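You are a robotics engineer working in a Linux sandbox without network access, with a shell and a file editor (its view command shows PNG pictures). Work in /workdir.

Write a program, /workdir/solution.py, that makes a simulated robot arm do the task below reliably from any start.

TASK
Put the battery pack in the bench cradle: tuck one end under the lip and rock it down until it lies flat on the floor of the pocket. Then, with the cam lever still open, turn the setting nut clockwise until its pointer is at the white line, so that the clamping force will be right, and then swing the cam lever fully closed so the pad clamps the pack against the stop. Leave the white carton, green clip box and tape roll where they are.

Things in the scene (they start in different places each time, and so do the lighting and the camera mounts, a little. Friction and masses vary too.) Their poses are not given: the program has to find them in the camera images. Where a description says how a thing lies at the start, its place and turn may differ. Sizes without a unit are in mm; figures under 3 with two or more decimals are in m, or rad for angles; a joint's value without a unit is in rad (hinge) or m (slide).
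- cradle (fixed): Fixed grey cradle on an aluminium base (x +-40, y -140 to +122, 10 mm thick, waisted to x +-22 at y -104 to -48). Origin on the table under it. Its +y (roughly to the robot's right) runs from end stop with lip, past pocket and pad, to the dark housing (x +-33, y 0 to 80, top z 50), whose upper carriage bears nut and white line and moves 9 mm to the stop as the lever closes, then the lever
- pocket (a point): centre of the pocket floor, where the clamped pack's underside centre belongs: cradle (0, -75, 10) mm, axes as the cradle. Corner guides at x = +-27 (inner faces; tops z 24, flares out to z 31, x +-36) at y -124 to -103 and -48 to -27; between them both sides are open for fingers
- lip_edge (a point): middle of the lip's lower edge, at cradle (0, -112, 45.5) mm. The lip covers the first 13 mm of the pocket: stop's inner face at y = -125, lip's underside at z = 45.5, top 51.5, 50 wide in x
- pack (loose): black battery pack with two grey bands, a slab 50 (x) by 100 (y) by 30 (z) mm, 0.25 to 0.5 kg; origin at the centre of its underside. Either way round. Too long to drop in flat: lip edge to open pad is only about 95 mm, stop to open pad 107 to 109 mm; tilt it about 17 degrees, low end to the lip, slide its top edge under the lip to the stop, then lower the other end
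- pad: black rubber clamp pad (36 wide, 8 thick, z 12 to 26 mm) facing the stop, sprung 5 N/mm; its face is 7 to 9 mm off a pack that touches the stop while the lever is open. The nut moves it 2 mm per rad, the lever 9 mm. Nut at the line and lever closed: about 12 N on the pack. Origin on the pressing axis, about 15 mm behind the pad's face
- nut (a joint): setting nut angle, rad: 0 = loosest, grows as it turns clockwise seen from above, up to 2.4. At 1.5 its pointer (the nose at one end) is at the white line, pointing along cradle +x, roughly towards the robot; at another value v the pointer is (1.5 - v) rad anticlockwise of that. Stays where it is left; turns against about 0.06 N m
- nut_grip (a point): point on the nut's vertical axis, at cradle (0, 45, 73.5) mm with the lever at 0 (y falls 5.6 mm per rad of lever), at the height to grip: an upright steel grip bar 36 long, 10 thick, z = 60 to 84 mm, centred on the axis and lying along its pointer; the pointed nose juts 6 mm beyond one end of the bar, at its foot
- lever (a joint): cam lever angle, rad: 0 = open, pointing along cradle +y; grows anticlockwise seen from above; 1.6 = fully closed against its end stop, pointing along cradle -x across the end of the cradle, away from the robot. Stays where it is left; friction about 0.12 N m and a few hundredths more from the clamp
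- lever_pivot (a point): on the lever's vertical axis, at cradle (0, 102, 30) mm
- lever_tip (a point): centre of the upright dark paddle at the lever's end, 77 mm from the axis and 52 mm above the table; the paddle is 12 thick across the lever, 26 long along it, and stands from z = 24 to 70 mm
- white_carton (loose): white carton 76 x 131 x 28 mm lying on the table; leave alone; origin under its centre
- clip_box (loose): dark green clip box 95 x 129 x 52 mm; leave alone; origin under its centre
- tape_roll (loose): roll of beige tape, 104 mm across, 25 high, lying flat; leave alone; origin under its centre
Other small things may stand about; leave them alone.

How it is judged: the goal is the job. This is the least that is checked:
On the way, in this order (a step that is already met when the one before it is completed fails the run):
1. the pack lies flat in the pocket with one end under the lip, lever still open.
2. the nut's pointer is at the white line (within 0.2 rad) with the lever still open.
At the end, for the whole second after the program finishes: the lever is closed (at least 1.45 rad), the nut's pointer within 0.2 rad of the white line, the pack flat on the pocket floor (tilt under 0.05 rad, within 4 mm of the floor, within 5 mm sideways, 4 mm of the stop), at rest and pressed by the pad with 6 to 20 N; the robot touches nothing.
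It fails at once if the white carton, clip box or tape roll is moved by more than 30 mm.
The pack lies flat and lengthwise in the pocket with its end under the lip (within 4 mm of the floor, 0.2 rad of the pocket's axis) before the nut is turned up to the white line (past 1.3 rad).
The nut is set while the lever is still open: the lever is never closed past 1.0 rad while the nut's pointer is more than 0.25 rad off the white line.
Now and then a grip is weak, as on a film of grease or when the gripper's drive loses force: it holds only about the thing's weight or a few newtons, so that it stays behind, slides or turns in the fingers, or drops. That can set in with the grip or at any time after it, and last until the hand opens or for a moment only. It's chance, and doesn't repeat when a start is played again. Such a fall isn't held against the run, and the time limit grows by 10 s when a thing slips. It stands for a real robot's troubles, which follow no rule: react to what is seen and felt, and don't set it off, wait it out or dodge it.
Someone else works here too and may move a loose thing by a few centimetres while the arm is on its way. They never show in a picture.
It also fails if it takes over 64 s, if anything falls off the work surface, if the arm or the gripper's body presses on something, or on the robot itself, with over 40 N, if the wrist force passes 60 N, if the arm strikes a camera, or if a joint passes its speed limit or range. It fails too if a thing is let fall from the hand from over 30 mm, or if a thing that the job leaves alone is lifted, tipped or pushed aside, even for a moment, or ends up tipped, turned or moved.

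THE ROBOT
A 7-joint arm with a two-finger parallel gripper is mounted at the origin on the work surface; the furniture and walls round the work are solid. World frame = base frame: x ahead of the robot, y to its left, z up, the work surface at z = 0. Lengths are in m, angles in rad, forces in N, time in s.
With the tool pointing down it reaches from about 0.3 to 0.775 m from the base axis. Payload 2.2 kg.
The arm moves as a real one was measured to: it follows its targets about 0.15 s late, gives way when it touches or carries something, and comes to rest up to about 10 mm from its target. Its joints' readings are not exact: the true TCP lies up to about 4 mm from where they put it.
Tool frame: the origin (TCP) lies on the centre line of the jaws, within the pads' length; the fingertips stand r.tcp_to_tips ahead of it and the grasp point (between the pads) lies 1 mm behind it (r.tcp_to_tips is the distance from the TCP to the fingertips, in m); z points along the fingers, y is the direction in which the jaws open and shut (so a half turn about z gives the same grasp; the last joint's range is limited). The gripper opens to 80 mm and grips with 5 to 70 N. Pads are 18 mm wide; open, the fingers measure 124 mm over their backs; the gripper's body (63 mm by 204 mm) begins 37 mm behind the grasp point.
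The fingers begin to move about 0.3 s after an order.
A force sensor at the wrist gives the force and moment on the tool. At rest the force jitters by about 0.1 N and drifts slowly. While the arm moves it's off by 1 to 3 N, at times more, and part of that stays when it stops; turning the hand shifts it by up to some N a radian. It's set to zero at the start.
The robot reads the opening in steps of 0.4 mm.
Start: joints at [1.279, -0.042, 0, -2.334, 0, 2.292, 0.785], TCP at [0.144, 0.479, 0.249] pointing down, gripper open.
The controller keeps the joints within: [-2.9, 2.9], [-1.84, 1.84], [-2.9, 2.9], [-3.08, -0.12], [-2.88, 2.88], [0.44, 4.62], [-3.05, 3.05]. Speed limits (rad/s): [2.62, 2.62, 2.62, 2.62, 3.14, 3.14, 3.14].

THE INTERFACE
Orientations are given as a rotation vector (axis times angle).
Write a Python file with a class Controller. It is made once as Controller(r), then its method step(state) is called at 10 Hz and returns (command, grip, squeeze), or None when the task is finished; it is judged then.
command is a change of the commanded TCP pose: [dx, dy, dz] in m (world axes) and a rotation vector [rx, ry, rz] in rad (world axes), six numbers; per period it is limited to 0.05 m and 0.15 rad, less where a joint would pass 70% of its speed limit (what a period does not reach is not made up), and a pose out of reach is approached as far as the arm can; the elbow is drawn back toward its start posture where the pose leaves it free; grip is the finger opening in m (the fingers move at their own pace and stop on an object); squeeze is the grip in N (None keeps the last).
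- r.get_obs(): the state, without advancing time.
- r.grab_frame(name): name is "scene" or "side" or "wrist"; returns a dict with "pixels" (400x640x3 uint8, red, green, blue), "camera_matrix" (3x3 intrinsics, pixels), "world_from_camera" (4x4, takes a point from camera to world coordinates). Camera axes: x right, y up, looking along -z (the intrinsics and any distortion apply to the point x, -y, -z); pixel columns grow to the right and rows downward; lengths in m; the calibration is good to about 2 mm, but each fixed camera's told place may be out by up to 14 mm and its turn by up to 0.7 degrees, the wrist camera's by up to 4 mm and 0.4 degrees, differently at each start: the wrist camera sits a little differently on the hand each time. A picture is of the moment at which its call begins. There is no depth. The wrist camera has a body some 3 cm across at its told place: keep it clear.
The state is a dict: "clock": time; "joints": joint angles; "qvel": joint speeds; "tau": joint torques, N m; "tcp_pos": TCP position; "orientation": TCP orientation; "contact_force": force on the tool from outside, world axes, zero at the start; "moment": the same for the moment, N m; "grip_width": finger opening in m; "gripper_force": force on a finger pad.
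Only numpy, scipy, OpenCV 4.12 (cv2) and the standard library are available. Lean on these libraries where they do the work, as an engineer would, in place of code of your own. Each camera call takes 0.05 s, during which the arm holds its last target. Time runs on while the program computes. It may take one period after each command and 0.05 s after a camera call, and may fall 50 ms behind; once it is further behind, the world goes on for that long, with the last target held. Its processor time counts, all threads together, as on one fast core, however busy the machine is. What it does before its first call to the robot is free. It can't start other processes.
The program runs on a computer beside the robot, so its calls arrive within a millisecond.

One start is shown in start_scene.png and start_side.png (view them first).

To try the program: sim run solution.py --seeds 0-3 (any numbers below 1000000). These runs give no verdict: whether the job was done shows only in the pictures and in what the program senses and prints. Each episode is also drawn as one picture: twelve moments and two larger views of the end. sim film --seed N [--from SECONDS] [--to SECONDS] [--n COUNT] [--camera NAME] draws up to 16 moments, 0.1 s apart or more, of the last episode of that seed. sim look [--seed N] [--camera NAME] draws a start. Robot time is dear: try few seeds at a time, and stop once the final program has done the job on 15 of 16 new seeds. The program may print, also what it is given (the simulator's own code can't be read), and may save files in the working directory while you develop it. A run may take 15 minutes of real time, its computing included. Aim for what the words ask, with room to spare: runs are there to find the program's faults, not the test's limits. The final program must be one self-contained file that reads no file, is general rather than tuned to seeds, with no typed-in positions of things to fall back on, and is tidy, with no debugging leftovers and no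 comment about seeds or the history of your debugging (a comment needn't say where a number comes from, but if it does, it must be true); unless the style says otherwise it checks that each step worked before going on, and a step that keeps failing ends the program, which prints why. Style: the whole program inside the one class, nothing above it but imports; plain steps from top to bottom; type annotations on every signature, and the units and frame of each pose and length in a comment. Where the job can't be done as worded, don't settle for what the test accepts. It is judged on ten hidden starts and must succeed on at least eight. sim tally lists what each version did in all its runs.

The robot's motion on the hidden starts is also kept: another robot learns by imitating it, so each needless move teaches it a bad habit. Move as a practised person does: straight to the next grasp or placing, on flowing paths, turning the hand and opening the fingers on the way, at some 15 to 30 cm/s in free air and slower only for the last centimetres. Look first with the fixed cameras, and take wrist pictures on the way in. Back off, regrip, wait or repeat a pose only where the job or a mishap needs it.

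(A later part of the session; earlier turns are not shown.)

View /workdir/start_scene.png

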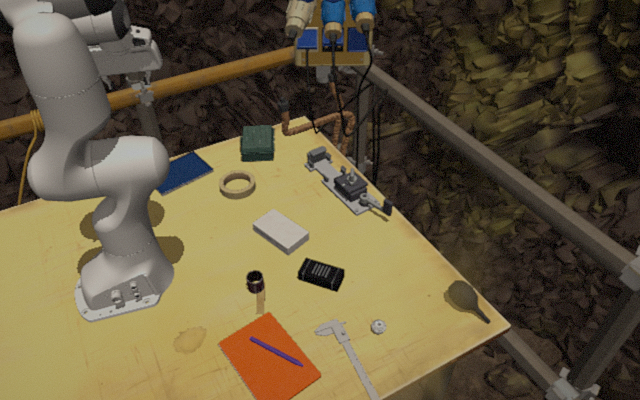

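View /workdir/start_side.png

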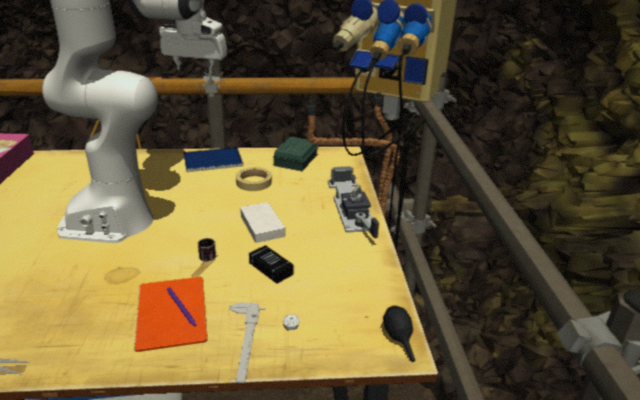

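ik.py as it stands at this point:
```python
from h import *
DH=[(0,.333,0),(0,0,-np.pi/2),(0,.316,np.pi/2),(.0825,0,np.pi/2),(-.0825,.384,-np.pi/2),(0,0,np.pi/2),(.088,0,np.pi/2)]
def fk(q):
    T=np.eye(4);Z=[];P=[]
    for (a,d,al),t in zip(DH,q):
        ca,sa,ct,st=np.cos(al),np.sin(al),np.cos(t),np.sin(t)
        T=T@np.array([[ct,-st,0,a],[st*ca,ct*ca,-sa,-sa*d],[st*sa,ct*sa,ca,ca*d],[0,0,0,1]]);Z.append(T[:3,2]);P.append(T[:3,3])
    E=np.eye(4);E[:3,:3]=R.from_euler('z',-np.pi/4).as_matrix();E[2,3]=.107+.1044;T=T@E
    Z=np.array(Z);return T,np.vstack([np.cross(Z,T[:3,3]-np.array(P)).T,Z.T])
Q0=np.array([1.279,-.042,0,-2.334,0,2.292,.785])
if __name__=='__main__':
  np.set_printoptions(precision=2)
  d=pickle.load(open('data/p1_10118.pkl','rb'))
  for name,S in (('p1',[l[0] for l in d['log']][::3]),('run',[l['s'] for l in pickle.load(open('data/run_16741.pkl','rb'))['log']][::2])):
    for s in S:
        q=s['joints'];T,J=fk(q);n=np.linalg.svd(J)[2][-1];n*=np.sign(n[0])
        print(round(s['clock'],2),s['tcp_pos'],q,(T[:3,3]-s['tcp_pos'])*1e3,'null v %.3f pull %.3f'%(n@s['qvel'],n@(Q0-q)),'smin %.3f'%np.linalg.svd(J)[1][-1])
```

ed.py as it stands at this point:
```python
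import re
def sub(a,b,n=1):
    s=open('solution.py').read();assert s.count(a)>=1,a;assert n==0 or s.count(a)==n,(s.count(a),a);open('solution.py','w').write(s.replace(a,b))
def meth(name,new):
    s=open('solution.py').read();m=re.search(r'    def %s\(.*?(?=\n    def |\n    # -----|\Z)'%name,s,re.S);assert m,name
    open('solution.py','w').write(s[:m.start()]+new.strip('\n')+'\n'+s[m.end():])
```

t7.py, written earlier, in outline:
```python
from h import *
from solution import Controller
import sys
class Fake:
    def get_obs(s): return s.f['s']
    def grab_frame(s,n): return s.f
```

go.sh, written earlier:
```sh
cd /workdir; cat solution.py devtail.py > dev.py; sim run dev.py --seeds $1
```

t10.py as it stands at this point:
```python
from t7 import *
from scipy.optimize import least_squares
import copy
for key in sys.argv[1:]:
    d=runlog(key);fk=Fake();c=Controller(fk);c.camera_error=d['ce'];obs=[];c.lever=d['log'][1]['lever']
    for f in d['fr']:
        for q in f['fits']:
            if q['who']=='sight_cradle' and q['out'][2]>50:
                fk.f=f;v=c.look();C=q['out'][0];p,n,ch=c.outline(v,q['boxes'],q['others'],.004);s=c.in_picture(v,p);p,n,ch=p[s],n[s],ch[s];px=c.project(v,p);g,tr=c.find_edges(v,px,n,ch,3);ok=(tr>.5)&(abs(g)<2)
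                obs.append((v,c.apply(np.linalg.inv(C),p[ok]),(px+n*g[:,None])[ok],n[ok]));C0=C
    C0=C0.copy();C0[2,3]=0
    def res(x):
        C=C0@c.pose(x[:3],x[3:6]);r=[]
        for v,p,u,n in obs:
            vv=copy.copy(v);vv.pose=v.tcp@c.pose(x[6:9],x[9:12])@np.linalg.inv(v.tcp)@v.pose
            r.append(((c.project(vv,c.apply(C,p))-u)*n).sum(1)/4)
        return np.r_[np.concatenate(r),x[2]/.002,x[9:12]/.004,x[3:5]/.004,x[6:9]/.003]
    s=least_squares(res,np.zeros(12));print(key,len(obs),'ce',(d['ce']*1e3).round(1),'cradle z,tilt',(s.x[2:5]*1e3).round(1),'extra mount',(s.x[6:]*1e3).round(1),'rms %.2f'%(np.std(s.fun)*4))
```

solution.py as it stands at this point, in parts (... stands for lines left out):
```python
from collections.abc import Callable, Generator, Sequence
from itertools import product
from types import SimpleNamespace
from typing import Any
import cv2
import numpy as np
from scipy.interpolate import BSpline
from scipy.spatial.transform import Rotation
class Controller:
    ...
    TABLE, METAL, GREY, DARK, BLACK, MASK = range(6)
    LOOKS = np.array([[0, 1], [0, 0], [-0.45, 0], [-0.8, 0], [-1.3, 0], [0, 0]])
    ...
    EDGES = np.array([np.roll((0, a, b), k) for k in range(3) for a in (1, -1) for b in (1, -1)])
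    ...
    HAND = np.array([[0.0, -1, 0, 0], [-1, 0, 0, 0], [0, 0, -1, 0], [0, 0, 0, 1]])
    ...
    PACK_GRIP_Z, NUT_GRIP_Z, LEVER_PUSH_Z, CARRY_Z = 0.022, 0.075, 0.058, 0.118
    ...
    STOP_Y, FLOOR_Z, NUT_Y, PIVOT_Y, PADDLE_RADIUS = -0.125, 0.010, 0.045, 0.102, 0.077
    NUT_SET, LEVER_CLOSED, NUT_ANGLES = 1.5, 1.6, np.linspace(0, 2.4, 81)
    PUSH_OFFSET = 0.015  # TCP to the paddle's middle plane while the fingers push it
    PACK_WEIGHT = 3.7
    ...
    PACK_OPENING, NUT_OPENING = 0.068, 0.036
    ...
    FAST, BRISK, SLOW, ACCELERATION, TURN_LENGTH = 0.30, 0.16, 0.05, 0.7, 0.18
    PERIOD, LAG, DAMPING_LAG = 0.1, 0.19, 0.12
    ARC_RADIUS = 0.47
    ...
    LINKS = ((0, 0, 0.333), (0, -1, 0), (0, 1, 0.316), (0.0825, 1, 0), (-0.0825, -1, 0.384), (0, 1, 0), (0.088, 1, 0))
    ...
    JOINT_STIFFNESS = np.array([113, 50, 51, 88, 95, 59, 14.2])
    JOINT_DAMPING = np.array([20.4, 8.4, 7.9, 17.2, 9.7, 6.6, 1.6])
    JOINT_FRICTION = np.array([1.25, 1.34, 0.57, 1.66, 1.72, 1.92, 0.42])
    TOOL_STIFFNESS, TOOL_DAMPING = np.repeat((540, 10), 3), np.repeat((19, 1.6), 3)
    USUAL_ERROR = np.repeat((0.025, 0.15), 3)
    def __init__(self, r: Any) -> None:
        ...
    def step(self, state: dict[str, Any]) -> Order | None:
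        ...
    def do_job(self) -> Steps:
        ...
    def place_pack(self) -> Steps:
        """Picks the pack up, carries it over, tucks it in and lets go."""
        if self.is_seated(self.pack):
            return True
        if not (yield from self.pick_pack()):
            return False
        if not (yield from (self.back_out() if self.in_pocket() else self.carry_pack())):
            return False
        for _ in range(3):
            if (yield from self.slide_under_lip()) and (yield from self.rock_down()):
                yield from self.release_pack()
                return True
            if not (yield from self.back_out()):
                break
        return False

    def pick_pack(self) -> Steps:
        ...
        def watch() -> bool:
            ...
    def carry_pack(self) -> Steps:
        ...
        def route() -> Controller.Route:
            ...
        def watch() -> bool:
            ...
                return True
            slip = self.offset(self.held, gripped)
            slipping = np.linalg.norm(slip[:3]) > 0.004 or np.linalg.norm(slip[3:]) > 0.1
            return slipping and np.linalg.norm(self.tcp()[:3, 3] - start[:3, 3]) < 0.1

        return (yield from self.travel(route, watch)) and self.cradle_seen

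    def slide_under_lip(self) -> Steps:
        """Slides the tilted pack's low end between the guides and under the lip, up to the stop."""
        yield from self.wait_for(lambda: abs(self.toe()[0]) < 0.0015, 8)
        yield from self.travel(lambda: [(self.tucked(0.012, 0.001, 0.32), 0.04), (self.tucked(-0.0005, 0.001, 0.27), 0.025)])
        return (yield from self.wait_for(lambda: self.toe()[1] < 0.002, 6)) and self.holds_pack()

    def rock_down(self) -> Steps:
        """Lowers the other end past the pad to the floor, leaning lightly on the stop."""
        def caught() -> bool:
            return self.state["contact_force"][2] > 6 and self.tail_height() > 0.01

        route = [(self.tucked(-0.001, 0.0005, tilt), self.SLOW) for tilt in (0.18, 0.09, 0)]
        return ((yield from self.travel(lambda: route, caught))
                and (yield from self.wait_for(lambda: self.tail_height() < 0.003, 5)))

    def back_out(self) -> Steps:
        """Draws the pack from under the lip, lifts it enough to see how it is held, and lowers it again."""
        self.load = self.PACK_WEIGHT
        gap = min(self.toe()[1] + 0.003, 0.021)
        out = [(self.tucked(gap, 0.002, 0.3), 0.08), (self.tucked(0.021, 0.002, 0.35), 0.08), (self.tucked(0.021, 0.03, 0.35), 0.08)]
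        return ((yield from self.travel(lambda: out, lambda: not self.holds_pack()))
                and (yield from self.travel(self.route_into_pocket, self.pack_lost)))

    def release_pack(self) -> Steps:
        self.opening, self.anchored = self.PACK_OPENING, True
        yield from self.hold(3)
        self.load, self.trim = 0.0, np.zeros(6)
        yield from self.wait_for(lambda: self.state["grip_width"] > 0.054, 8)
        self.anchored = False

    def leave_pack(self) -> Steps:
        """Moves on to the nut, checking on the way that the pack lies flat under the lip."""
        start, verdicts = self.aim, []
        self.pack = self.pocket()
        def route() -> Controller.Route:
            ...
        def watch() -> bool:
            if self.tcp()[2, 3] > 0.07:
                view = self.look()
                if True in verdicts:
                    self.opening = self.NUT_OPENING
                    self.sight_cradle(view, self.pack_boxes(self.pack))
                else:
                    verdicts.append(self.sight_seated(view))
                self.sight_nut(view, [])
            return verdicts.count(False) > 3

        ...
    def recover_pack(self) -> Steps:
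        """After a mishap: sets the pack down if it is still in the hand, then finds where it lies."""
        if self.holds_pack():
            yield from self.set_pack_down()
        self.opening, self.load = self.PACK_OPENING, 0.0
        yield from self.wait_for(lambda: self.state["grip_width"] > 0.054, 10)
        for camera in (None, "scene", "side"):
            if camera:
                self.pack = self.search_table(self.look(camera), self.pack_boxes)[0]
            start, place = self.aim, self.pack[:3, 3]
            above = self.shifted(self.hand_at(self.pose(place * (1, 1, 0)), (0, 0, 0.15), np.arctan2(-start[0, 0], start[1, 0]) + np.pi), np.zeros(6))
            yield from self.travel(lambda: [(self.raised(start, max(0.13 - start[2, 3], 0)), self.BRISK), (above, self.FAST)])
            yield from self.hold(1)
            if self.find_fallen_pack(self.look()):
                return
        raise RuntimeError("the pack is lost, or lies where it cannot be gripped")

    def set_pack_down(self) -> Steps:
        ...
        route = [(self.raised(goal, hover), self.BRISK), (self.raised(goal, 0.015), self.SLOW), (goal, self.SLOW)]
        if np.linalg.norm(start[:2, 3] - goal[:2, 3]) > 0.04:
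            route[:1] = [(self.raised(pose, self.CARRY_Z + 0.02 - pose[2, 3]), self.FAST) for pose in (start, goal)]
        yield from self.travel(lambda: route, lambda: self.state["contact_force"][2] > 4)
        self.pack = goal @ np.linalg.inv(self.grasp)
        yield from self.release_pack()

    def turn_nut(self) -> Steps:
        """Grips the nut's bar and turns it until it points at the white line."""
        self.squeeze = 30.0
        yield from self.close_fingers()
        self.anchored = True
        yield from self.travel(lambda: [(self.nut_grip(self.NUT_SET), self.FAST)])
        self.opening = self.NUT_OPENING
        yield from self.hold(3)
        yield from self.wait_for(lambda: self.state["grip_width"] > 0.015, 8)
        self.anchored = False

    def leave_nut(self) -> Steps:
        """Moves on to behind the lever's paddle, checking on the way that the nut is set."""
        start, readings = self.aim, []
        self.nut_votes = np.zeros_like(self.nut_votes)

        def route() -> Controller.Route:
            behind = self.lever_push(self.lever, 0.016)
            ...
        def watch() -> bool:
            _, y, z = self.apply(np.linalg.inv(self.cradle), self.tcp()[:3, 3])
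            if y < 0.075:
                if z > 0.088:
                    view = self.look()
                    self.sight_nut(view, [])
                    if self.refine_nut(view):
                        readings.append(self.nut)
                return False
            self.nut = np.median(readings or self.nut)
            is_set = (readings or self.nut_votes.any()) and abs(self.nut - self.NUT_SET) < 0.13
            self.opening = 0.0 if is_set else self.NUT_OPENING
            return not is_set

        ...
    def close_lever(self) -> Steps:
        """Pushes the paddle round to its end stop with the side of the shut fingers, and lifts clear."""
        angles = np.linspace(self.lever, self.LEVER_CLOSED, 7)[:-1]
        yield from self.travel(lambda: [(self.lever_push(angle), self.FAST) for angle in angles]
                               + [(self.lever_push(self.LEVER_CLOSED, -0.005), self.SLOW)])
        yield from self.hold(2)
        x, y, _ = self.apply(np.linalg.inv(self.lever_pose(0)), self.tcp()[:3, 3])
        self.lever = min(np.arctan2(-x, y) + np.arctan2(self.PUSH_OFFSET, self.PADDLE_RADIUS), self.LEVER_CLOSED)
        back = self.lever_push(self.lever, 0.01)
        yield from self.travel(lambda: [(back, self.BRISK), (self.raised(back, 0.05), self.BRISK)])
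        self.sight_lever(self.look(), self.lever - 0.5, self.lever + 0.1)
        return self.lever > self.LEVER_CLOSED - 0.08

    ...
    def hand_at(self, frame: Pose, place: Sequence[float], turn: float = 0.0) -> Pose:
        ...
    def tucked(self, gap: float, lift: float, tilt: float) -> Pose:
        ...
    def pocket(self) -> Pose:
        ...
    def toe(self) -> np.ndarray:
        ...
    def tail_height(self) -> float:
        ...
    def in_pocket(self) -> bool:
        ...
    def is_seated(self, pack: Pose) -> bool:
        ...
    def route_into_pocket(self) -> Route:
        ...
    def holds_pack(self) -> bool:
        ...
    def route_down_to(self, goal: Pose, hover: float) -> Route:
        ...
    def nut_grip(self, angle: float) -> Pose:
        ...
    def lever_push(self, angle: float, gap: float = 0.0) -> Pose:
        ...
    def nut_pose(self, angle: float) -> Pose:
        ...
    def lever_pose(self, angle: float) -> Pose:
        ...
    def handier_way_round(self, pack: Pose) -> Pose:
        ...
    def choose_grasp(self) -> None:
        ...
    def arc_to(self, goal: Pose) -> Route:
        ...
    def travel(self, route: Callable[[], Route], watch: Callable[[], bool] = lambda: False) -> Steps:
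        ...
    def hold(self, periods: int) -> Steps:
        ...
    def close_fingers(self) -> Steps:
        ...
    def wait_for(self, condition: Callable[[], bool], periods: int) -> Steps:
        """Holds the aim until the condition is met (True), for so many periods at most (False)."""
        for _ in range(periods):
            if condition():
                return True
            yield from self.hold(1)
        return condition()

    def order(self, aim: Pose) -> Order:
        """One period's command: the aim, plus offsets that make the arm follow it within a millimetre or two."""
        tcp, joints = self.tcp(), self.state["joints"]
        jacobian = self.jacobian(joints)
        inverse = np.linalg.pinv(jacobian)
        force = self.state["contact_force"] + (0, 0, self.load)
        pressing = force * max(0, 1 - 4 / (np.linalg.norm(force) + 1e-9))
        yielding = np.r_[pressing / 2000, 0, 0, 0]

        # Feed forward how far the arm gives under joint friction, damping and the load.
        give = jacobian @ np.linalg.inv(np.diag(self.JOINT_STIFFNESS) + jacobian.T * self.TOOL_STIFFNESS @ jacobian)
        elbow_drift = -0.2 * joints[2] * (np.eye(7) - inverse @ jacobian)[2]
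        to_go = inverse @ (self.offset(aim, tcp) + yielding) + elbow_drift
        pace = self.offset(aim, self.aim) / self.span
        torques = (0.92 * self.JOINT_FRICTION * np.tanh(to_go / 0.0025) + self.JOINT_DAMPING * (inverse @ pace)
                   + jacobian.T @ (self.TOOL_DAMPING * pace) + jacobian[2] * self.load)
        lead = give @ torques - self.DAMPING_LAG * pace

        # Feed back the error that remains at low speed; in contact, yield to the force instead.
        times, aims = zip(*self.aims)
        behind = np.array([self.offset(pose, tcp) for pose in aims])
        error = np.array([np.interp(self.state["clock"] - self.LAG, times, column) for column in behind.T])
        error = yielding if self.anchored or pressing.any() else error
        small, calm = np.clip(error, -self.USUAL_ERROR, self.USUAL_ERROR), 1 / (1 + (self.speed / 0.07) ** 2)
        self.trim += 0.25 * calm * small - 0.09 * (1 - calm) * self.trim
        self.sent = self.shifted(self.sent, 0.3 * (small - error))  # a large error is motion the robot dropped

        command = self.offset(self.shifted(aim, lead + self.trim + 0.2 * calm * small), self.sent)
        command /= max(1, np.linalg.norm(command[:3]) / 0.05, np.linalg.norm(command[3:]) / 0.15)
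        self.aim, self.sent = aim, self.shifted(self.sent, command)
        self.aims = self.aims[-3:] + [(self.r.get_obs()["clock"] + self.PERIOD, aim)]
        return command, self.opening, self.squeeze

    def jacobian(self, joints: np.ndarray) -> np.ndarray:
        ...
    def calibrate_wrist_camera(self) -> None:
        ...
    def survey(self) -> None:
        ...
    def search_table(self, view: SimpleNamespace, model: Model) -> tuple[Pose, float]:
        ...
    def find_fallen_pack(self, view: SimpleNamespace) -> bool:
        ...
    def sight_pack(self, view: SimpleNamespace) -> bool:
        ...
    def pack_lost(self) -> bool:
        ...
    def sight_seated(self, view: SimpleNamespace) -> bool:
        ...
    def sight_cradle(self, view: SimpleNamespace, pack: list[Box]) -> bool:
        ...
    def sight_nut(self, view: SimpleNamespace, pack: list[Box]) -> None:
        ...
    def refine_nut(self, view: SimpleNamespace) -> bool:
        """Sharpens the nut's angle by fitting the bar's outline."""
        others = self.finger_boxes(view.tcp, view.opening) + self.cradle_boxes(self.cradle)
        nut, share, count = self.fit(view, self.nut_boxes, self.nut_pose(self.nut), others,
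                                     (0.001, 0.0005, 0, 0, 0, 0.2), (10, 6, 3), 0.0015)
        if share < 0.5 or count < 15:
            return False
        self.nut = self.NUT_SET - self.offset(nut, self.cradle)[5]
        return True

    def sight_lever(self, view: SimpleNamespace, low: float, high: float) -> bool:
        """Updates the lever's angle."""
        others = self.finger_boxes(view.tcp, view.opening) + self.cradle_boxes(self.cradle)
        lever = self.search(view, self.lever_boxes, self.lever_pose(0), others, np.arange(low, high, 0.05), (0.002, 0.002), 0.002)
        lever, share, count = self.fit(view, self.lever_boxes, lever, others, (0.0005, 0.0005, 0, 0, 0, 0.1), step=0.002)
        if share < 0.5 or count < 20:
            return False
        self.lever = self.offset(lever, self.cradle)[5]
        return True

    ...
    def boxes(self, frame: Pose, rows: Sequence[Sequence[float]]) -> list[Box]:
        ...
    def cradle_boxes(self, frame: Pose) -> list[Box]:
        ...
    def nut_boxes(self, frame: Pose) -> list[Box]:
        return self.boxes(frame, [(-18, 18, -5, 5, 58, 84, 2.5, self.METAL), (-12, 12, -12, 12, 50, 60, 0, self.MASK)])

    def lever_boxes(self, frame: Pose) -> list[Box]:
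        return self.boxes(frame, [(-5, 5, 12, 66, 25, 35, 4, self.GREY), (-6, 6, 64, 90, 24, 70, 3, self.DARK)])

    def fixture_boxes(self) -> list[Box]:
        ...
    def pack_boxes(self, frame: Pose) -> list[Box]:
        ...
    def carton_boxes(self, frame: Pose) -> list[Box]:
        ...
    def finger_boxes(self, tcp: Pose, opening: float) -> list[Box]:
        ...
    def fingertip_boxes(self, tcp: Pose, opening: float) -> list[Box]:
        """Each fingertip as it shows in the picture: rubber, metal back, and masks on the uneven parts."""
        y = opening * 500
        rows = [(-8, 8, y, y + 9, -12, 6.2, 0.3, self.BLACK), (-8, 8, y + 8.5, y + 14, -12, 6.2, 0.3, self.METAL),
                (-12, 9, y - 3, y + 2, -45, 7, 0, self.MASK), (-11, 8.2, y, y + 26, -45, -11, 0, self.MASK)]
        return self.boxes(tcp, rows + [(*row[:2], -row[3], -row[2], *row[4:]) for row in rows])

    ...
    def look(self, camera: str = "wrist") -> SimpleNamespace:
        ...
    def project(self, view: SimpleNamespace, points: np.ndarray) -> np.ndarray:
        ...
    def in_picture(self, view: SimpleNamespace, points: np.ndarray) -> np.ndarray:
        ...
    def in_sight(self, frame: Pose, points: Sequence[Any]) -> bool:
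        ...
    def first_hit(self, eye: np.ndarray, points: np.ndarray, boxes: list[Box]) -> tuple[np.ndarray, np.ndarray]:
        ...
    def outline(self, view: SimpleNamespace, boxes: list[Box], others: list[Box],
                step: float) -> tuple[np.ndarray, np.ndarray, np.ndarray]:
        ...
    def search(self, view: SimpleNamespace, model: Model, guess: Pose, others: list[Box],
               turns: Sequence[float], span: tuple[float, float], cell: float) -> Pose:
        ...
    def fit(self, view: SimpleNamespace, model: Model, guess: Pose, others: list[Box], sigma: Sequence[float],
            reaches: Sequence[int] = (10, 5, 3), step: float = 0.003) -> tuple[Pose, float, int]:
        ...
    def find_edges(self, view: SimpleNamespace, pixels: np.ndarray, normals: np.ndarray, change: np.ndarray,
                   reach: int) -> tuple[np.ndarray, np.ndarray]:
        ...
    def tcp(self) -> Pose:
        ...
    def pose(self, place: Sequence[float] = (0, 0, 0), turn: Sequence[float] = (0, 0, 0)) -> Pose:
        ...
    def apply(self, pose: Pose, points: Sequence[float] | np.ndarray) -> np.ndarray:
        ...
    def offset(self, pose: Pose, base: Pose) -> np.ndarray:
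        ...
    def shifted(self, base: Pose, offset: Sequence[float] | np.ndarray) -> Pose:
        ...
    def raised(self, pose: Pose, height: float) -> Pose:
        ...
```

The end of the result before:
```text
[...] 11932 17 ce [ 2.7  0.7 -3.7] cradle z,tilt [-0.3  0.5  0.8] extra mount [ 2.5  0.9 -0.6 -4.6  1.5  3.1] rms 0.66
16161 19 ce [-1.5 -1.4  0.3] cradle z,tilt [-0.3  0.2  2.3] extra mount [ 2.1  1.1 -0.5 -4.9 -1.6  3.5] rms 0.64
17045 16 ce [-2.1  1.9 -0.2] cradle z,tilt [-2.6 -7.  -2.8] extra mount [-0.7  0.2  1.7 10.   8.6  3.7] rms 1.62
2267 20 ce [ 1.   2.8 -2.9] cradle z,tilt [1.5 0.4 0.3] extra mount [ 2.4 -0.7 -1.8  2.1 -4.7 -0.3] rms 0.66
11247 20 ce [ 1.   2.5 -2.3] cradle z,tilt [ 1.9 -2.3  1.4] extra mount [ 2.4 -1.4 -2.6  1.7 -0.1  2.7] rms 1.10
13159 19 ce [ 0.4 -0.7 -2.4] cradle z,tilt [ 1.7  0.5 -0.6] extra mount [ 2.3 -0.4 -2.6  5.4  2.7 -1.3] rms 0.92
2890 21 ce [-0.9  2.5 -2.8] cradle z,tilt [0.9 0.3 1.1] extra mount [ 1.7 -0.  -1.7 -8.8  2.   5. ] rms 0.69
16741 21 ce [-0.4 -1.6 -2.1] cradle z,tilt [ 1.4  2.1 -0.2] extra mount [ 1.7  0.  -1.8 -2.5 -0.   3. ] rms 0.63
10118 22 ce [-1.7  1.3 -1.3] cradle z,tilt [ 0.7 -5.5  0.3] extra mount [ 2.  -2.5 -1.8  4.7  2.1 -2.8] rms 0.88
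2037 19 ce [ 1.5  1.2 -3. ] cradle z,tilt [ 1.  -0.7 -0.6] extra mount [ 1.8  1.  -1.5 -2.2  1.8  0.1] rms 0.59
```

```bash
cd /workdir; python3 -c "
from ik import *
from solution import Controller
c=Controller(None)
np.set_printoptions(precision=1)
d=runlog(11932)
for l in d['log']:
  s=l['s']
  if 8.2<s['clock']<10.2:
    T,J=fk(s['joints']);print(round(s['clock'],2),s['joints']*1e3,s['qvel']*1e3,'sent-tcp',c.offset(l['sent'],tcp(s))*1e3)
"
python3 - <<'E'
s=open('/workdir/t10.py').read()
s=s.replace("fk.f=f;v=c.look();","fk.f=f;v=c.look();v.tw=fk_(f['s']['joints'])[1]@f['s']['qvel'];").replace("import copy","import copy\nfrom ik import fk as fk_")
s=s.replace("vv.pose=v.tcp@c.pose","vv.pose=c.shifted(v.tcp,-x[12]*v.tw)@c.pose").replace("np.zeros(12)","np.zeros(13)")
open('/workdir/t10.py','w').write(s)
E
python3 t10.py 11932 16161 17045 2267 11247 13159 2890 16741 10118 2037
```

```text
8.25 [  187.1   323.3    31.5 -2338.1  -527.9  2468.2    17. ] [  50.9  315.  -118.1  120.2 -152.2  193.4  148.2] sent-tcp [ 13.8  -1.7 -26.  -19.4 -29.4   5.3]
8.4 [  194.3   369.1    14.7 -2320.5  -546.   2495.1    34.8] [ 51.4 264.2 -90.8 103.9 -81.1 135.4  88.7] sent-tcp [  9.6   1.2 -16.8 -17.8 -28.   11.4]
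8.55 [  204.9   401.3     2.5 -2308.7  -556.1  2512.8    46.5] [ 79.9 158.7 -69.5  57.5 -43.9  82.6  61.7] sent-tcp [  6.7   0.8  -6.9 -17.1 -28.3  12.6]
8.7 [  217.5   418.6    -8.3 -2303.4  -561.4  2523.8    54.1] [ 76.3  77.8 -65.8  24.1 -18.2  51.7  34.5] sent-tcp [  2.8   0.8  -0.4   3.7 -24.3  12.2]
8.8 [  225.    423.4   -15.  -2302.9  -562.3  2527.6    55.6] [ 67.   24.5 -63.3   3.2   0.5  30.9   0.9] sent-tcp [  3.2   2.8   2.8  32.4 -15.6  14.5]
8.9 [  228.8   424.4   -18.6 -2303.4  -562.4  2532.3    55.6] [  4.8   1.8  -5.2 -11.3  -2.3  72.6   0. ] sent-tcp [  3.7   5.3   1.8  41.6 -13.6  13. ]
9.0 [  228.9   424.4   -18.7 -2304.5  -560.   2540.6    54.1] [ -0.3  -1.1   2.   -6.3  85.5  90.3 -60.7] sent-tcp [ 4.1  7.7  0.1 46.8 -9.1 11.9]
9.1 [  228.9   424.4   -18.7 -2305.2  -548.6  2549.7    45.1] [   0.5    2.5    0.    -7.   132.    93.1 -105.7] sent-tcp [ 3.8  9.6 -1.  46.9 -7.5 12.2]
9.2 [  229.2   424.6   -18.7 -2305.7  -534.3  2558.7    34.1] [   7.3    7.2   -0.7   -0.2  149.5   91.5 -110.3] sent-tcp [ 3.1 11.2 -1.8 45.2 -7.1 13.1]
9.3 [  231.4   426.2   -18.7 -2305.8  -519.2  2567.1    23.7] [ 34.6  26.6   0.7   2.3 146.7  91.1 -87.6] sent-tcp [ 2.3 11.5 -1.8 43.5 -7.8 13.4]
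9.4 [  235.6   428.9   -18.7 -2305.8  -504.8  2576.1    15.6] [ 31.5  26.5  -0.2  -3.3 155.5  90.7 -80.3] sent-tcp [ 1.9 10.2 -0.7 38.9 -8.5 13.6]
9.5 [  236.8   431.    -18.7 -2306.4  -490.7  2584.9     6.3] [ 13.1  17.   -2.3  -5.6 126.4  83.8 -89.5] sent-tcp [  1.7  10.1   1.3  27.8 -10.7  14.6]
9.6 [  238.    432.    -18.7 -2307.6  -479.4  2591.9    -1.4] [ 16.4   5.9  -1.3 -12.2 101.5  54.2 -63.5] sent-tcp [  1.4  10.8   3.4   8.  -13.7  -3. ]
9.7 [  239.2   432.1   -18.7 -2308.4  -471.7  2595.2    -5.2] [ 8.  -0.6 -2.2  1.8 56.6 11.  -2.3] sent-tcp [  0.6  10.    4.6 -19.3  -6.9   8.9]
9.8 [  243.1   432.1   -21.5 -2308.4  -466.6  2595.4    -5.3] [ 75.4  -4.2 -67.2   2.3  32.1   2.3   1.9] sent-tcp [  0.8  10.1   4.4 -19.9  -9.2  20.3]
9.9 [  253.1   432.1   -31.3 -2308.1  -466.1  2595.4    -5.3] [ 117.6    1.8 -117.7    5.2   -0.7    3.2    0.2] sent-tcp [ 0.5 11.   3.8 -0.1 -6.5 27.8]
10.0 [  263.7   432.1   -41.9 -2307.6  -466.2  2595.4    -5.3] [ 84.8  -1.7 -83.2   5.   -0.5   0.4   0.3] sent-tcp [-0.4 12.3  3.1 20.9 -3.6 26.3]
10.1 [  267.8   432.    -45.8 -2307.6  -464.4  2595.7    -8. ] [  5.4  -1.8   1.4   0.4  41.    0.5 -59.5] sent-tcp [ -4.4   9.4   8.9 -37.    0.8  16.8]
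11932 17 ce [ 2.7  0.7 -3.7] cradle z,tilt [-0.6  0.6  1. ] extra mount [ 2.6  0.9 -0.4 -4.6  1.1  3.   0.6] rms 0.65
16161 19 ce [-1.5 -1.4  0.3] cradle z,tilt [-0.3  0.3  2.3] extra mount [ 2.1  1.  -0.5 -4.9 -1.6  3.5  0. ] rms 0.64
17045 16 ce [-2.1  1.9 -0.2] cradle z,tilt [1.8 1.2 1.5] extra mount [ 1.6 -0.3 -2.8  1.2  1.3  5.1 12.6] rms 0.91
2267 20 ce [ 1.   2.8 -2.9] cradle z,tilt [ 1.3 -0.2  0.3] extra mount [ 2.5 -0.9 -1.7  2.3 -4.  -1.  -1.1] rms 0.65
11247 20 ce [ 1.   2.5 -2.3] cradle z,tilt [1.3 1.3 0.7] extra mount [ 2.2  0.2 -1.9  0.7 -4.7  1.6  5.3] rms 0.76
13159 19 ce [ 0.4 -0.7 -2.4] cradle z,tilt [ 1.5  2.4 -0.5] extra mount [ 2.2  0.  -2.2  3.9 -0.6 -1.4  3.7] rms 0.76
2890 21 ce [-0.9  2.5 -2.8] cradle z,tilt [0.8 0.2 1.1] extra mount [ 1.7 -0.  -1.7 -8.9  2.1  5.  -0.1] rms 0.69
16741 21 ce [-0.4 -1.6 -2.1] cradle z,tilt [ 1.3  0.8 -0.5] extra mount [ 1.7 -0.3 -1.7 -2.   1.1  2.1 -1.4] rms 0.60
10118 22 ce [-1.7  1.3 -1.3] cradle z,tilt [ 0.3 -1.7  1.4] extra mount [ 2.1 -0.7 -1.1  2.  -1.3 -1.4  4.4] rms 0.60
2037 19 ce [ 1.5  1.2 -3. ] cradle z,tilt [ 0.9 -0.7 -0.6] extra mount [ 1.8  1.  -1.5 -2.2  1.8  0.1 -0.1] rms 0.59
```

```bash
cd /workdir; cat > e7.py <<'E'
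from ed import *
sub('''        rows = [(-8, 8, y, y + 9, -12, 6.2, 0.3, self.BLACK), (-8, 8, y + 8.5, y + 14, -12, 6.2, 0.3, self.METAL),
                (-12, 9, y - 3, y + 2, -45, 7, 0, self.MASK), (-11, 8.2, y, y + 26, -45, -11, 0, self.MASK)]''',
'''        rows = [(-9.9, 9.9, y, y + 9, -13, 4.9, 0.3, self.BLACK), (-9.9, 9.9, y + 8.5, y + 14, -13, 4.9, 0.3, self.METAL),
                (-12, 11, y - 3, y + 2, -45, 6, 0, self.MASK), (-11, 10.1, y, y + 26, -45, -12, 0, self.MASK)]''')
meth('slide_under_lip','''
    def slide_under_lip(self) -> Steps:
        """Slides the tilted pack's low end between the guides and under the lip, up to the stop."""
        def at_stop() -> bool:
            return self.toe()[1] < (0.005 if self.state["contact_force"] @ self.cradle[:3, 1] > 3 else 0.001)

        yield from self.wait_for(lambda: abs(self.toe()[0]) < 0.0015, 8)
        yield from self.travel(lambda: [(self.tucked(0.012, 0.001, 0.32), 0.04), (self.tucked(-0.002, 0.001, 0.27), 0.025)])
        return (yield from self.wait_for(at_stop, 10)) and self.holds_pack()
''')
sub("self.tucked(-0.001, 0.0005, tilt)","self.tucked(-0.0015, 0.0005, tilt)")
E
python3 e7.py; cat > t11.py <<'E'
from t7 import *
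keys=(16161,17045,2267,11247,13159,2890,16741,10118,2037)
A=[];B=[]
for key in keys:
    d=runlog(key);fk=Fake();ts=np.array([l['s']['clock'] for l in d['log']]);c=Controller(fk);fk.f=d['fr'][0];c.calibrate_wrist_camera();print(key,(c.camera_error-d['ce'])*1e3)
    for f in d['fr'][2:]:
        l=d['log'][np.searchsorted(ts,f['s']['clock']+1e-3)-1];fk.f=f;c.cradle=l['cradle'];c.cradle_seen=True;last=f is d['fr'][-1];c.lever=1.6 if last else d['log'][1]['lever'];c.nut=1.5
        if l['ph'][:9]=='leave_nut' or last:
            v=c.look();ok=c.sight_cradle(v,c.pack_boxes(c.pocket()));(B if last else A).append((key,v,c.cradle,c.lever,ok))
def nm(p,q): return c.boxes(p,[(-q['l'],q['l'],-q['w'],q['w'],q['z0'],84,q['r'],c.METAL),(-16,24,-14,14,50,q['m'],0,c.MASK)])
for q in [dict(l=18,w=5,z0=58,r=2.5,m=60),dict(l=18,w=5,z0=60,r=2.5,m=62),dict(l=18,w=5,z0=60,r=2,m=62),dict(l=18,w=5,z0=60,r=3,m=64),dict(l=18,w=5,z0=60,r=1.5,m=62)]:
  for sg in (.0005,.001):
    o=[]
    for key,v,C,lv,ok in A:
        c.cradle,c.lever=C,lv;P,s,n=c.fit(v,lambda p:nm(p,q),c.nut_pose(1.4),c.finger_boxes(v.tcp,v.opening)+c.cradle_boxes(C),(.001,sg,0,0,0,.2),(12,6,3),.0015);o.append((1.5-c.offset(P,C)[5],s,n))
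    o=np.array(o);print(q,sg,o.mean(0),o.std(0),o.min(0),o.max(0))
print(o.round(2).T,[a[4] for a in A])
def lm(p,q): return c.boxes(p,[(-q['a'],q['a'],14,66,q['z']-q['a'],q['z']+q['a'],q['a']*.9,c.GREY),(-6,6,64,90,24,70,q['r'],c.DARK)])
for a in(4.5,5,5.5,6):
  for z in(30,32,34):
    o=[];q=dict(a=a,z=z,r=3)
    for key,v,C,lv,ok in B:
        c.cradle=C;P,s,n=c.fit(v,lambda p:lm(p,q),c.lever_pose(1.58),c.finger_boxes(v.tcp,v.opening)+c.cradle_boxes(C),(.001,.001,0,0,0,.1),step=.002);o.append((c.offset(P,C)[5],s,n))
    o=np.array(o);print(q,o.mean(0),o.std(0),[b[4] for b in B].count(True))
E
python3 t11.py
```

```text
16161 [-1.8915  0.0019  1.2865]
17045 [-1.8924  0.0055  1.2626]
2267 [-1.8949  0.0013  1.2586]
11247 [-1.8939  0.0005  1.2949]
13159 [-1.8906  0.0014  1.2791]
2890 [-1.894   0.0008  1.2597]
16741 [-1.8943 -0.0003  1.2905]
10118 [-1.8912 -0.0001  1.2519]
2037 [-1.8927  0.0009  1.2794]
{'l': 18, 'w': 5, 'z0': 58, 'r': 2.5, 'm': 60} 0.0005 [ 1.4982  0.9329 20.4348] [0.0201 0.1163 4.5667] [ 1.4331  0.5714 12.    ] [ 1.5326  1.     32.    ]
{'l': 18, 'w': 5, 'z0': 58, 'r': 2.5, 'm': 60} 0.001 [ 1.4873  0.897  21.1739] [0.029  0.1646 4.6965] [ 1.4135  0.3939 12.    ] [ 1.5314  1.     32.    ]
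{'l': 18, 'w': 5, 'z0': 60, 'r': 2.5, 'm': 62} 0.0005 [ 1.4987  0.9556 18.1739] [0.0166 0.114  5.3296] [1.4518 0.5    9.    ] [ 1.5305  1.     32.    ]
{'l': 18, 'w': 5, 'z0': 60, 'r': 2.5, 'm': 62} 0.001 [ 1.4961  0.9559 18.8696] [0.015  0.1112 5.5896] [1.4674 0.5    9.    ] [ 1.5282  1.     32.    ]
{'l': 18, 'w': 5, 'z0': 60, 'r': 2, 'm': 62} 0.0005 [ 1.497   0.9278 20.5217] [0.0198 0.133  4.5766] [1.4419 0.45   9.    ] [ 1.5323  1.     30.    ]
{'l': 18, 'w': 5, 'z0': 60, 'r': 2, 'm': 62} 0.001 [ 1.4971  0.9383 20.8261] [0.0192 0.1276 4.8781] [1.4532 0.45   9.    ] [ 1.5348  1.     32.    ]
{'l': 18, 'w': 5, 'z0': 60, 'r': 3, 'm': 64} 0.0005 [1.4625 0.5841 7.9565] [0.0516 0.4789 6.5838] [1.4 0.  0. ] [ 1.5303  1.     15.    ]
{'l': 18, 'w': 5, 'z0': 60, 'r': 3, 'm': 64} 0.001 [1.4579 0.5841 7.9565] [0.0475 0.4789 6.5838] [1.4 0.  0. ] [ 1.5228  1.     15.    ]
{'l': 18, 'w': 5, 'z0': 60, 'r': 1.5, 'm': 62} 0.0005 [ 1.4983  0.8505 19.5652] [0.0236 0.1479 4.6609] [1.4489 0.4091 9.    ] [ 1.547  1.    28.   ]
{'l': 18, 'w': 5, 'z0': 60, 'r': 1.5, 'm': 62} 0.001 [ 1.4994  0.8555 19.7391] [0.0231 0.1451 4.9275] [1.4456 0.4091 9.    ] [ 1.5387  1.     29.    ]
[[ 1.5   1.49  1.47  1.52  1.52  1.46  1.52  1.51  1.47  1.51  1.5   1.45  1.53  1.51  1.49  1.49  1.49  1.5   1.48  1.54  1.54  1.5   1.5 ]
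 [ 0.64  0.95  0.8   1.    0.95  0.83  0.95  0.95  0.71  0.95  1.    0.74  0.96  0.95  0.77  0.41  0.94  0.67  0.94  1.    0.78  0.95  0.83]
 [14.   18.   28.   23.   18.   29.   21.   18.   25.   21.   19.   26.   22.   18.   27.    9.   17.   14.   17.   21.   14.   20.   15.  ]] [True, True, True, True, True, True, True, True, True, True, True, True, True, True, True, True, True, True, True, True, True, True, True]
{'a': 4.5, 'z': 30, 'r': 3} [ 1.5839  0.6106 66.8889] [0.0026 0.0814 8.8248] 9
{'a': 4.5, 'z': 32, 'r': 3} [ 1.5858  0.6061 66.    ] [0.0023 0.0348 3.8873] 9
{'a': 4.5, 'z': 34, 'r': 3} [ 1.5856  0.6308 68.5556] [0.0012 0.0449 4.969 ] 9
{'a': 5, 'z': 30, 'r': 3} [ 1.5834  0.7083 78.    ] [ 0.0023  0.0983 10.9138] 9
{'a': 5, 'z': 32, 'r': 3} [ 1.5852  0.6396 70.    ] [0.0022 0.0592 6.4807] 9
{'a': 5, 'z': 34, 'r': 3} [ 1.5856  0.614  67.    ] [0.0017 0.0542 5.9442] 9
{'a': 5.5, 'z': 30, 'r': 3} [ 1.5861  0.7399 82.2222] [0.0017 0.0696 7.8991] 9
{'a': 5.5, 'z': 32, 'r': 3} [ 1.5853  0.7644 84.3333] [ 0.0017  0.1027 11.3235] 9
{'a': 5.5, 'z': 34, 'r': 3} [ 1.5864  0.6256 68.3333] [0.0036 0.0713 7.7889] 9
{'a': 6, 'z': 30, 'r': 3} [ 1.587   0.7256 79.5556] [0.0017 0.0733 7.9178] 9
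{'a': 6, 'z': 32, 'r': 3} [ 1.5846  0.7327 80.1111] [0.0022 0.088  9.6199] 9
{'a': 6, 'z': 34, 'r': 3} [ 1.5849  0.686  74.7778] [ 0.0033  0.1262 13.7419] 9
```

```bash
cd /workdir; cat > e8.py <<'E'
from ed import *
sub("[(-18, 18, -5, 5, 58, 84, 2.5, self.METAL), (-12, 12, -12, 12, 50, 60, 0, self.MASK)]","[(-18, 18, -5, 5, 60, 84, 2.5, self.METAL), (-16, 24, -14, 14, 50, 62, 0, self.MASK)]")
sub("(-5, 5, 12, 66, 25, 35, 4, self.GREY)","(-5.5, 5.5, 14, 66, 25.5, 36.5, 5, self.GREY)")
sub("(0.001, 0.0005, 0, 0, 0, 0.2), (10, 6, 3), 0.0015)\n        if share < 0.5 or count < 15:","(0.001, 0.001, 0, 0, 0, 0.2), (12, 6, 3), 0.0015)\n        if share < 0.7 or count < 12:")
sub('''                    view = self.look()
                    self.sight_nut(view, [])
''','''                    view = self.look()
                    self.sight_cradle(view, self.pack_boxes(self.pack))
                    self.sight_nut(view, [])
''')
sub("        self.sight_lever(self.look(), self.lever - 0.5, self.lever + 0.1)\n","        view = self.look()\n        self.sight_cradle(view, self.pack_boxes(self.pack))\n        self.sight_lever(view, self.lever - 0.5, self.lever + 0.1)\n")
sub("(0.0005, 0.0005, 0, 0, 0, 0.1), step=0.002)","(0.001, 0.001, 0, 0, 0, 0.1), step=0.002)")
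meth('turn_nut','''
    def turn_nut(self) -> Steps:
        """Grips the nut's bar and turns it until it points at the white line."""
        self.squeeze = 30.0
        yield from self.close_fingers()
        self.anchored = True
        yield from self.travel(lambda: [(self.nut_grip(self.NUT_SET), self.FAST)])
        if self.state["grip_width"] > 0.0112:  # the bar stayed behind and prised the jaws apart
            yield from self.open_fingers(self.NUT_OPENING)
            yield from self.close_fingers()
        yield from self.open_fingers(self.NUT_OPENING)
        self.anchored = False
''')
meth('release_pack','''
    def release_pack(self) -> Steps:
        self.anchored = True
        yield from self.open_fingers(max(self.gripped_from, 0.058))
        self.anchored = False
''')
sub('''    def order(''','''    def open_fingers(self, opening: float) -> Steps:
        """Opens the fingers and waits until they are clear of what they held."""
        self.opening, clear = opening, min(self.state["grip_width"] + 0.004, opening - 0.001)
        yield from self.hold(3)
        self.load, self.trim = 0.0, np.zeros(6)
        yield from self.wait_for(lambda: self.state["grip_width"] > clear, 8)

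    def order(''')
sub("max(self.gripped_from, 0.058)","self.PACK_OPENING")
E
python3 e8.py; bash go.sh 14-23 | grep -v drawn
```

```text
seed 14: stopped at 36.08 s: the arm or the gripper's body pressed on something with over 40 N (arm wrist1 on conduit_0_c4) (36.08 s, 0.09 s of it while the program computed)
  peaks (forces smoothed over 0.04 s; joint_speed as a share of its limit): {'wrist_N': 18.26, 'joint_speed': 0.41}
seed 15: ran (21.41 s, 0.06 s of it while the program computed)
  peaks (forces smoothed over 0.04 s; joint_speed as a share of its limit): {'wrist_N': 6.73, 'joint_speed': 0.36}
  printed:
    key 24130 [('pick_pack', 0.0), ('carry_pack', 5.4), ('slide_under_lip', 8.8), ('rock_down', 9.8), ('release_pack', 10.9), ('leave_pack', 11.3), ('turn_nut', 13.2), ('leave_nut', 15.8), ('close_lever', 17.4), ('', 20.0)] nut 1.51 lever 1.58
seed 16: ran (21.81 s, 0.06 s of it while the program computed)
  peaks (forces smoothed over 0.04 s; joint_speed as a share of its limit): {'wrist_N': 9.5, 'joint_speed': 0.37}; upsets: ['pack was moved 20 mm at 3.3 s']
  printed:
    key 3945 [('pick_pack', 0.0), ('carry_pack', 5.5), ('slide_under_lip', 9.2), ('rock_down', 10.1), ('release_pack', 11.2), ('leave_pack', 11.7), ('turn_nut', 13.8), ('leave_nut', 16.1), ('close_lever', 17.6), ('', 20.4)] nut 1.50 lever 1.62
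seed 17: ran (20.62 s, 0.12 s of it while the program computed)
  peaks (forces smoothed over 0.04 s; joint_speed as a share of its limit): {'wrist_N': 7.26, 'joint_speed': 0.39}
  printed:
    key 9225 [('pick_pack', 0.0), ('carry_pack', 5.3), ('slide_under_lip', 8.0), ('rock_down', 9.0), ('release_pack', 10.2), ('leave_pack', 10.6), ('turn_nut', 12.4), ('leave_nut', 15.0), ('close_lever', 16.5), ('', 19.2)] nut 1.52 lever 1.58
seed 18: ran (20.65 s, 0.15 s of it while the program computed)
  peaks (forces smoothed over 0.04 s; joint_speed as a share of its limit): {'wrist_N': 8.2, 'joint_speed': 0.53}; upsets: ['pack was moved 35 mm at 3.1 s']
  printed:
    key 4504 [('pick_pack', 0.0), ('carry_pack', 5.0), ('slide_under_lip', 8.1), ('rock_down', 9.1), ('release_pack', 10.2), ('leave_pack', 10.6), ('turn_nut', 12.3), ('leave_nut', 14.9), ('close_lever', 16.5), ('', 19.2)] nut 1.51 lever 1.58
seed 19: ran (19.85 s, 0.1 s of it while the program computed)
  peaks (forces smoothed over 0.04 s; joint_speed as a share of its limit): {'wrist_N': 6.29, 'joint_speed': 0.37}
  printed:
    key 97 [('pick_pack', 0.0), ('carry_pack', 4.7), ('slide_under_lip', 7.2), ('rock_down', 8.1), ('release_pack', 9.3), ('leave_pack', 9.7), ('turn_nut', 11.5), ('leave_nut', 14.2), ('close_lever', 15.8), ('', 18.4)] nut 1.49 lever 1.58
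seed 20: ran (20.57 s, 0.07 s of it while the program computed)
  peaks (forces smoothed over 0.04 s; joint_speed as a share of its limit): {'wrist_N': 7.71, 'joint_speed': 0.53}; upsets: ['pack was moved 26 mm at 2.7 s']
  printed:
    key 15483 [('pick_pack', 0.0), ('carry_pack', 5.0), ('slide_under_lip', 8.1), ('rock_down', 9.0), ('release_pack', 10.2), ('leave_pack', 10.6), ('turn_nut', 12.5), ('leave_nut', 14.9), ('close_lever', 16.4), ('', 19.2)] nut 1.49 lever 1.56
seed 21: ran (20.6 s)
  peaks (forces smoothed over 0.04 s; joint_speed as a share of its limit): {'wrist_N': 8.1, 'joint_speed': 0.53}
  printed:
    key 8769 [('pick_pack', 0.0), ('carry_pack', 5.0), ('slide_under_lip', 8.2), ('rock_down', 9.1), ('release_pack', 10.2), ('leave_pack', 10.6), ('turn_nut', 12.4), ('leave_nut', 14.9), ('close_lever', 16.6), ('', 19.2)] nut 1.51 lever 1.58
seed 22: ran (20.6 s, 0.05 s of it while the program computed)
  peaks (forces smoothed over 0.04 s; joint_speed as a share of its limit): {'wrist_N': 20.16, 'joint_speed': 0.43}
  printed:
    key 26511 [('pick_pack', 0.0), ('carry_pack', 5.0), ('slide_under_lip', 8.2), ('rock_down', 9.1), ('release_pack', 10.2), ('leave_pack', 10.6), ('turn_nut', 12.4), ('leave_nut', 14.9), ('close_lever', 16.4), ('', 19.2)] nut 1.49 lever 1.61
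seed 23: stopped at 7.32 s: the arm or the gripper's body pressed on something with over 40 N (gripper body/arm wrist3 on conduit_0_c4) (7.32 s, 0.05 s of it while the program computed)
  peaks (forces smoothed over 0.04 s; joint_speed as a share of its limit): {'wrist_N': 39.76, 'joint_speed': 0.46}; upsets: ['pack was moved 27 mm at 2.5 s']
10 run
```

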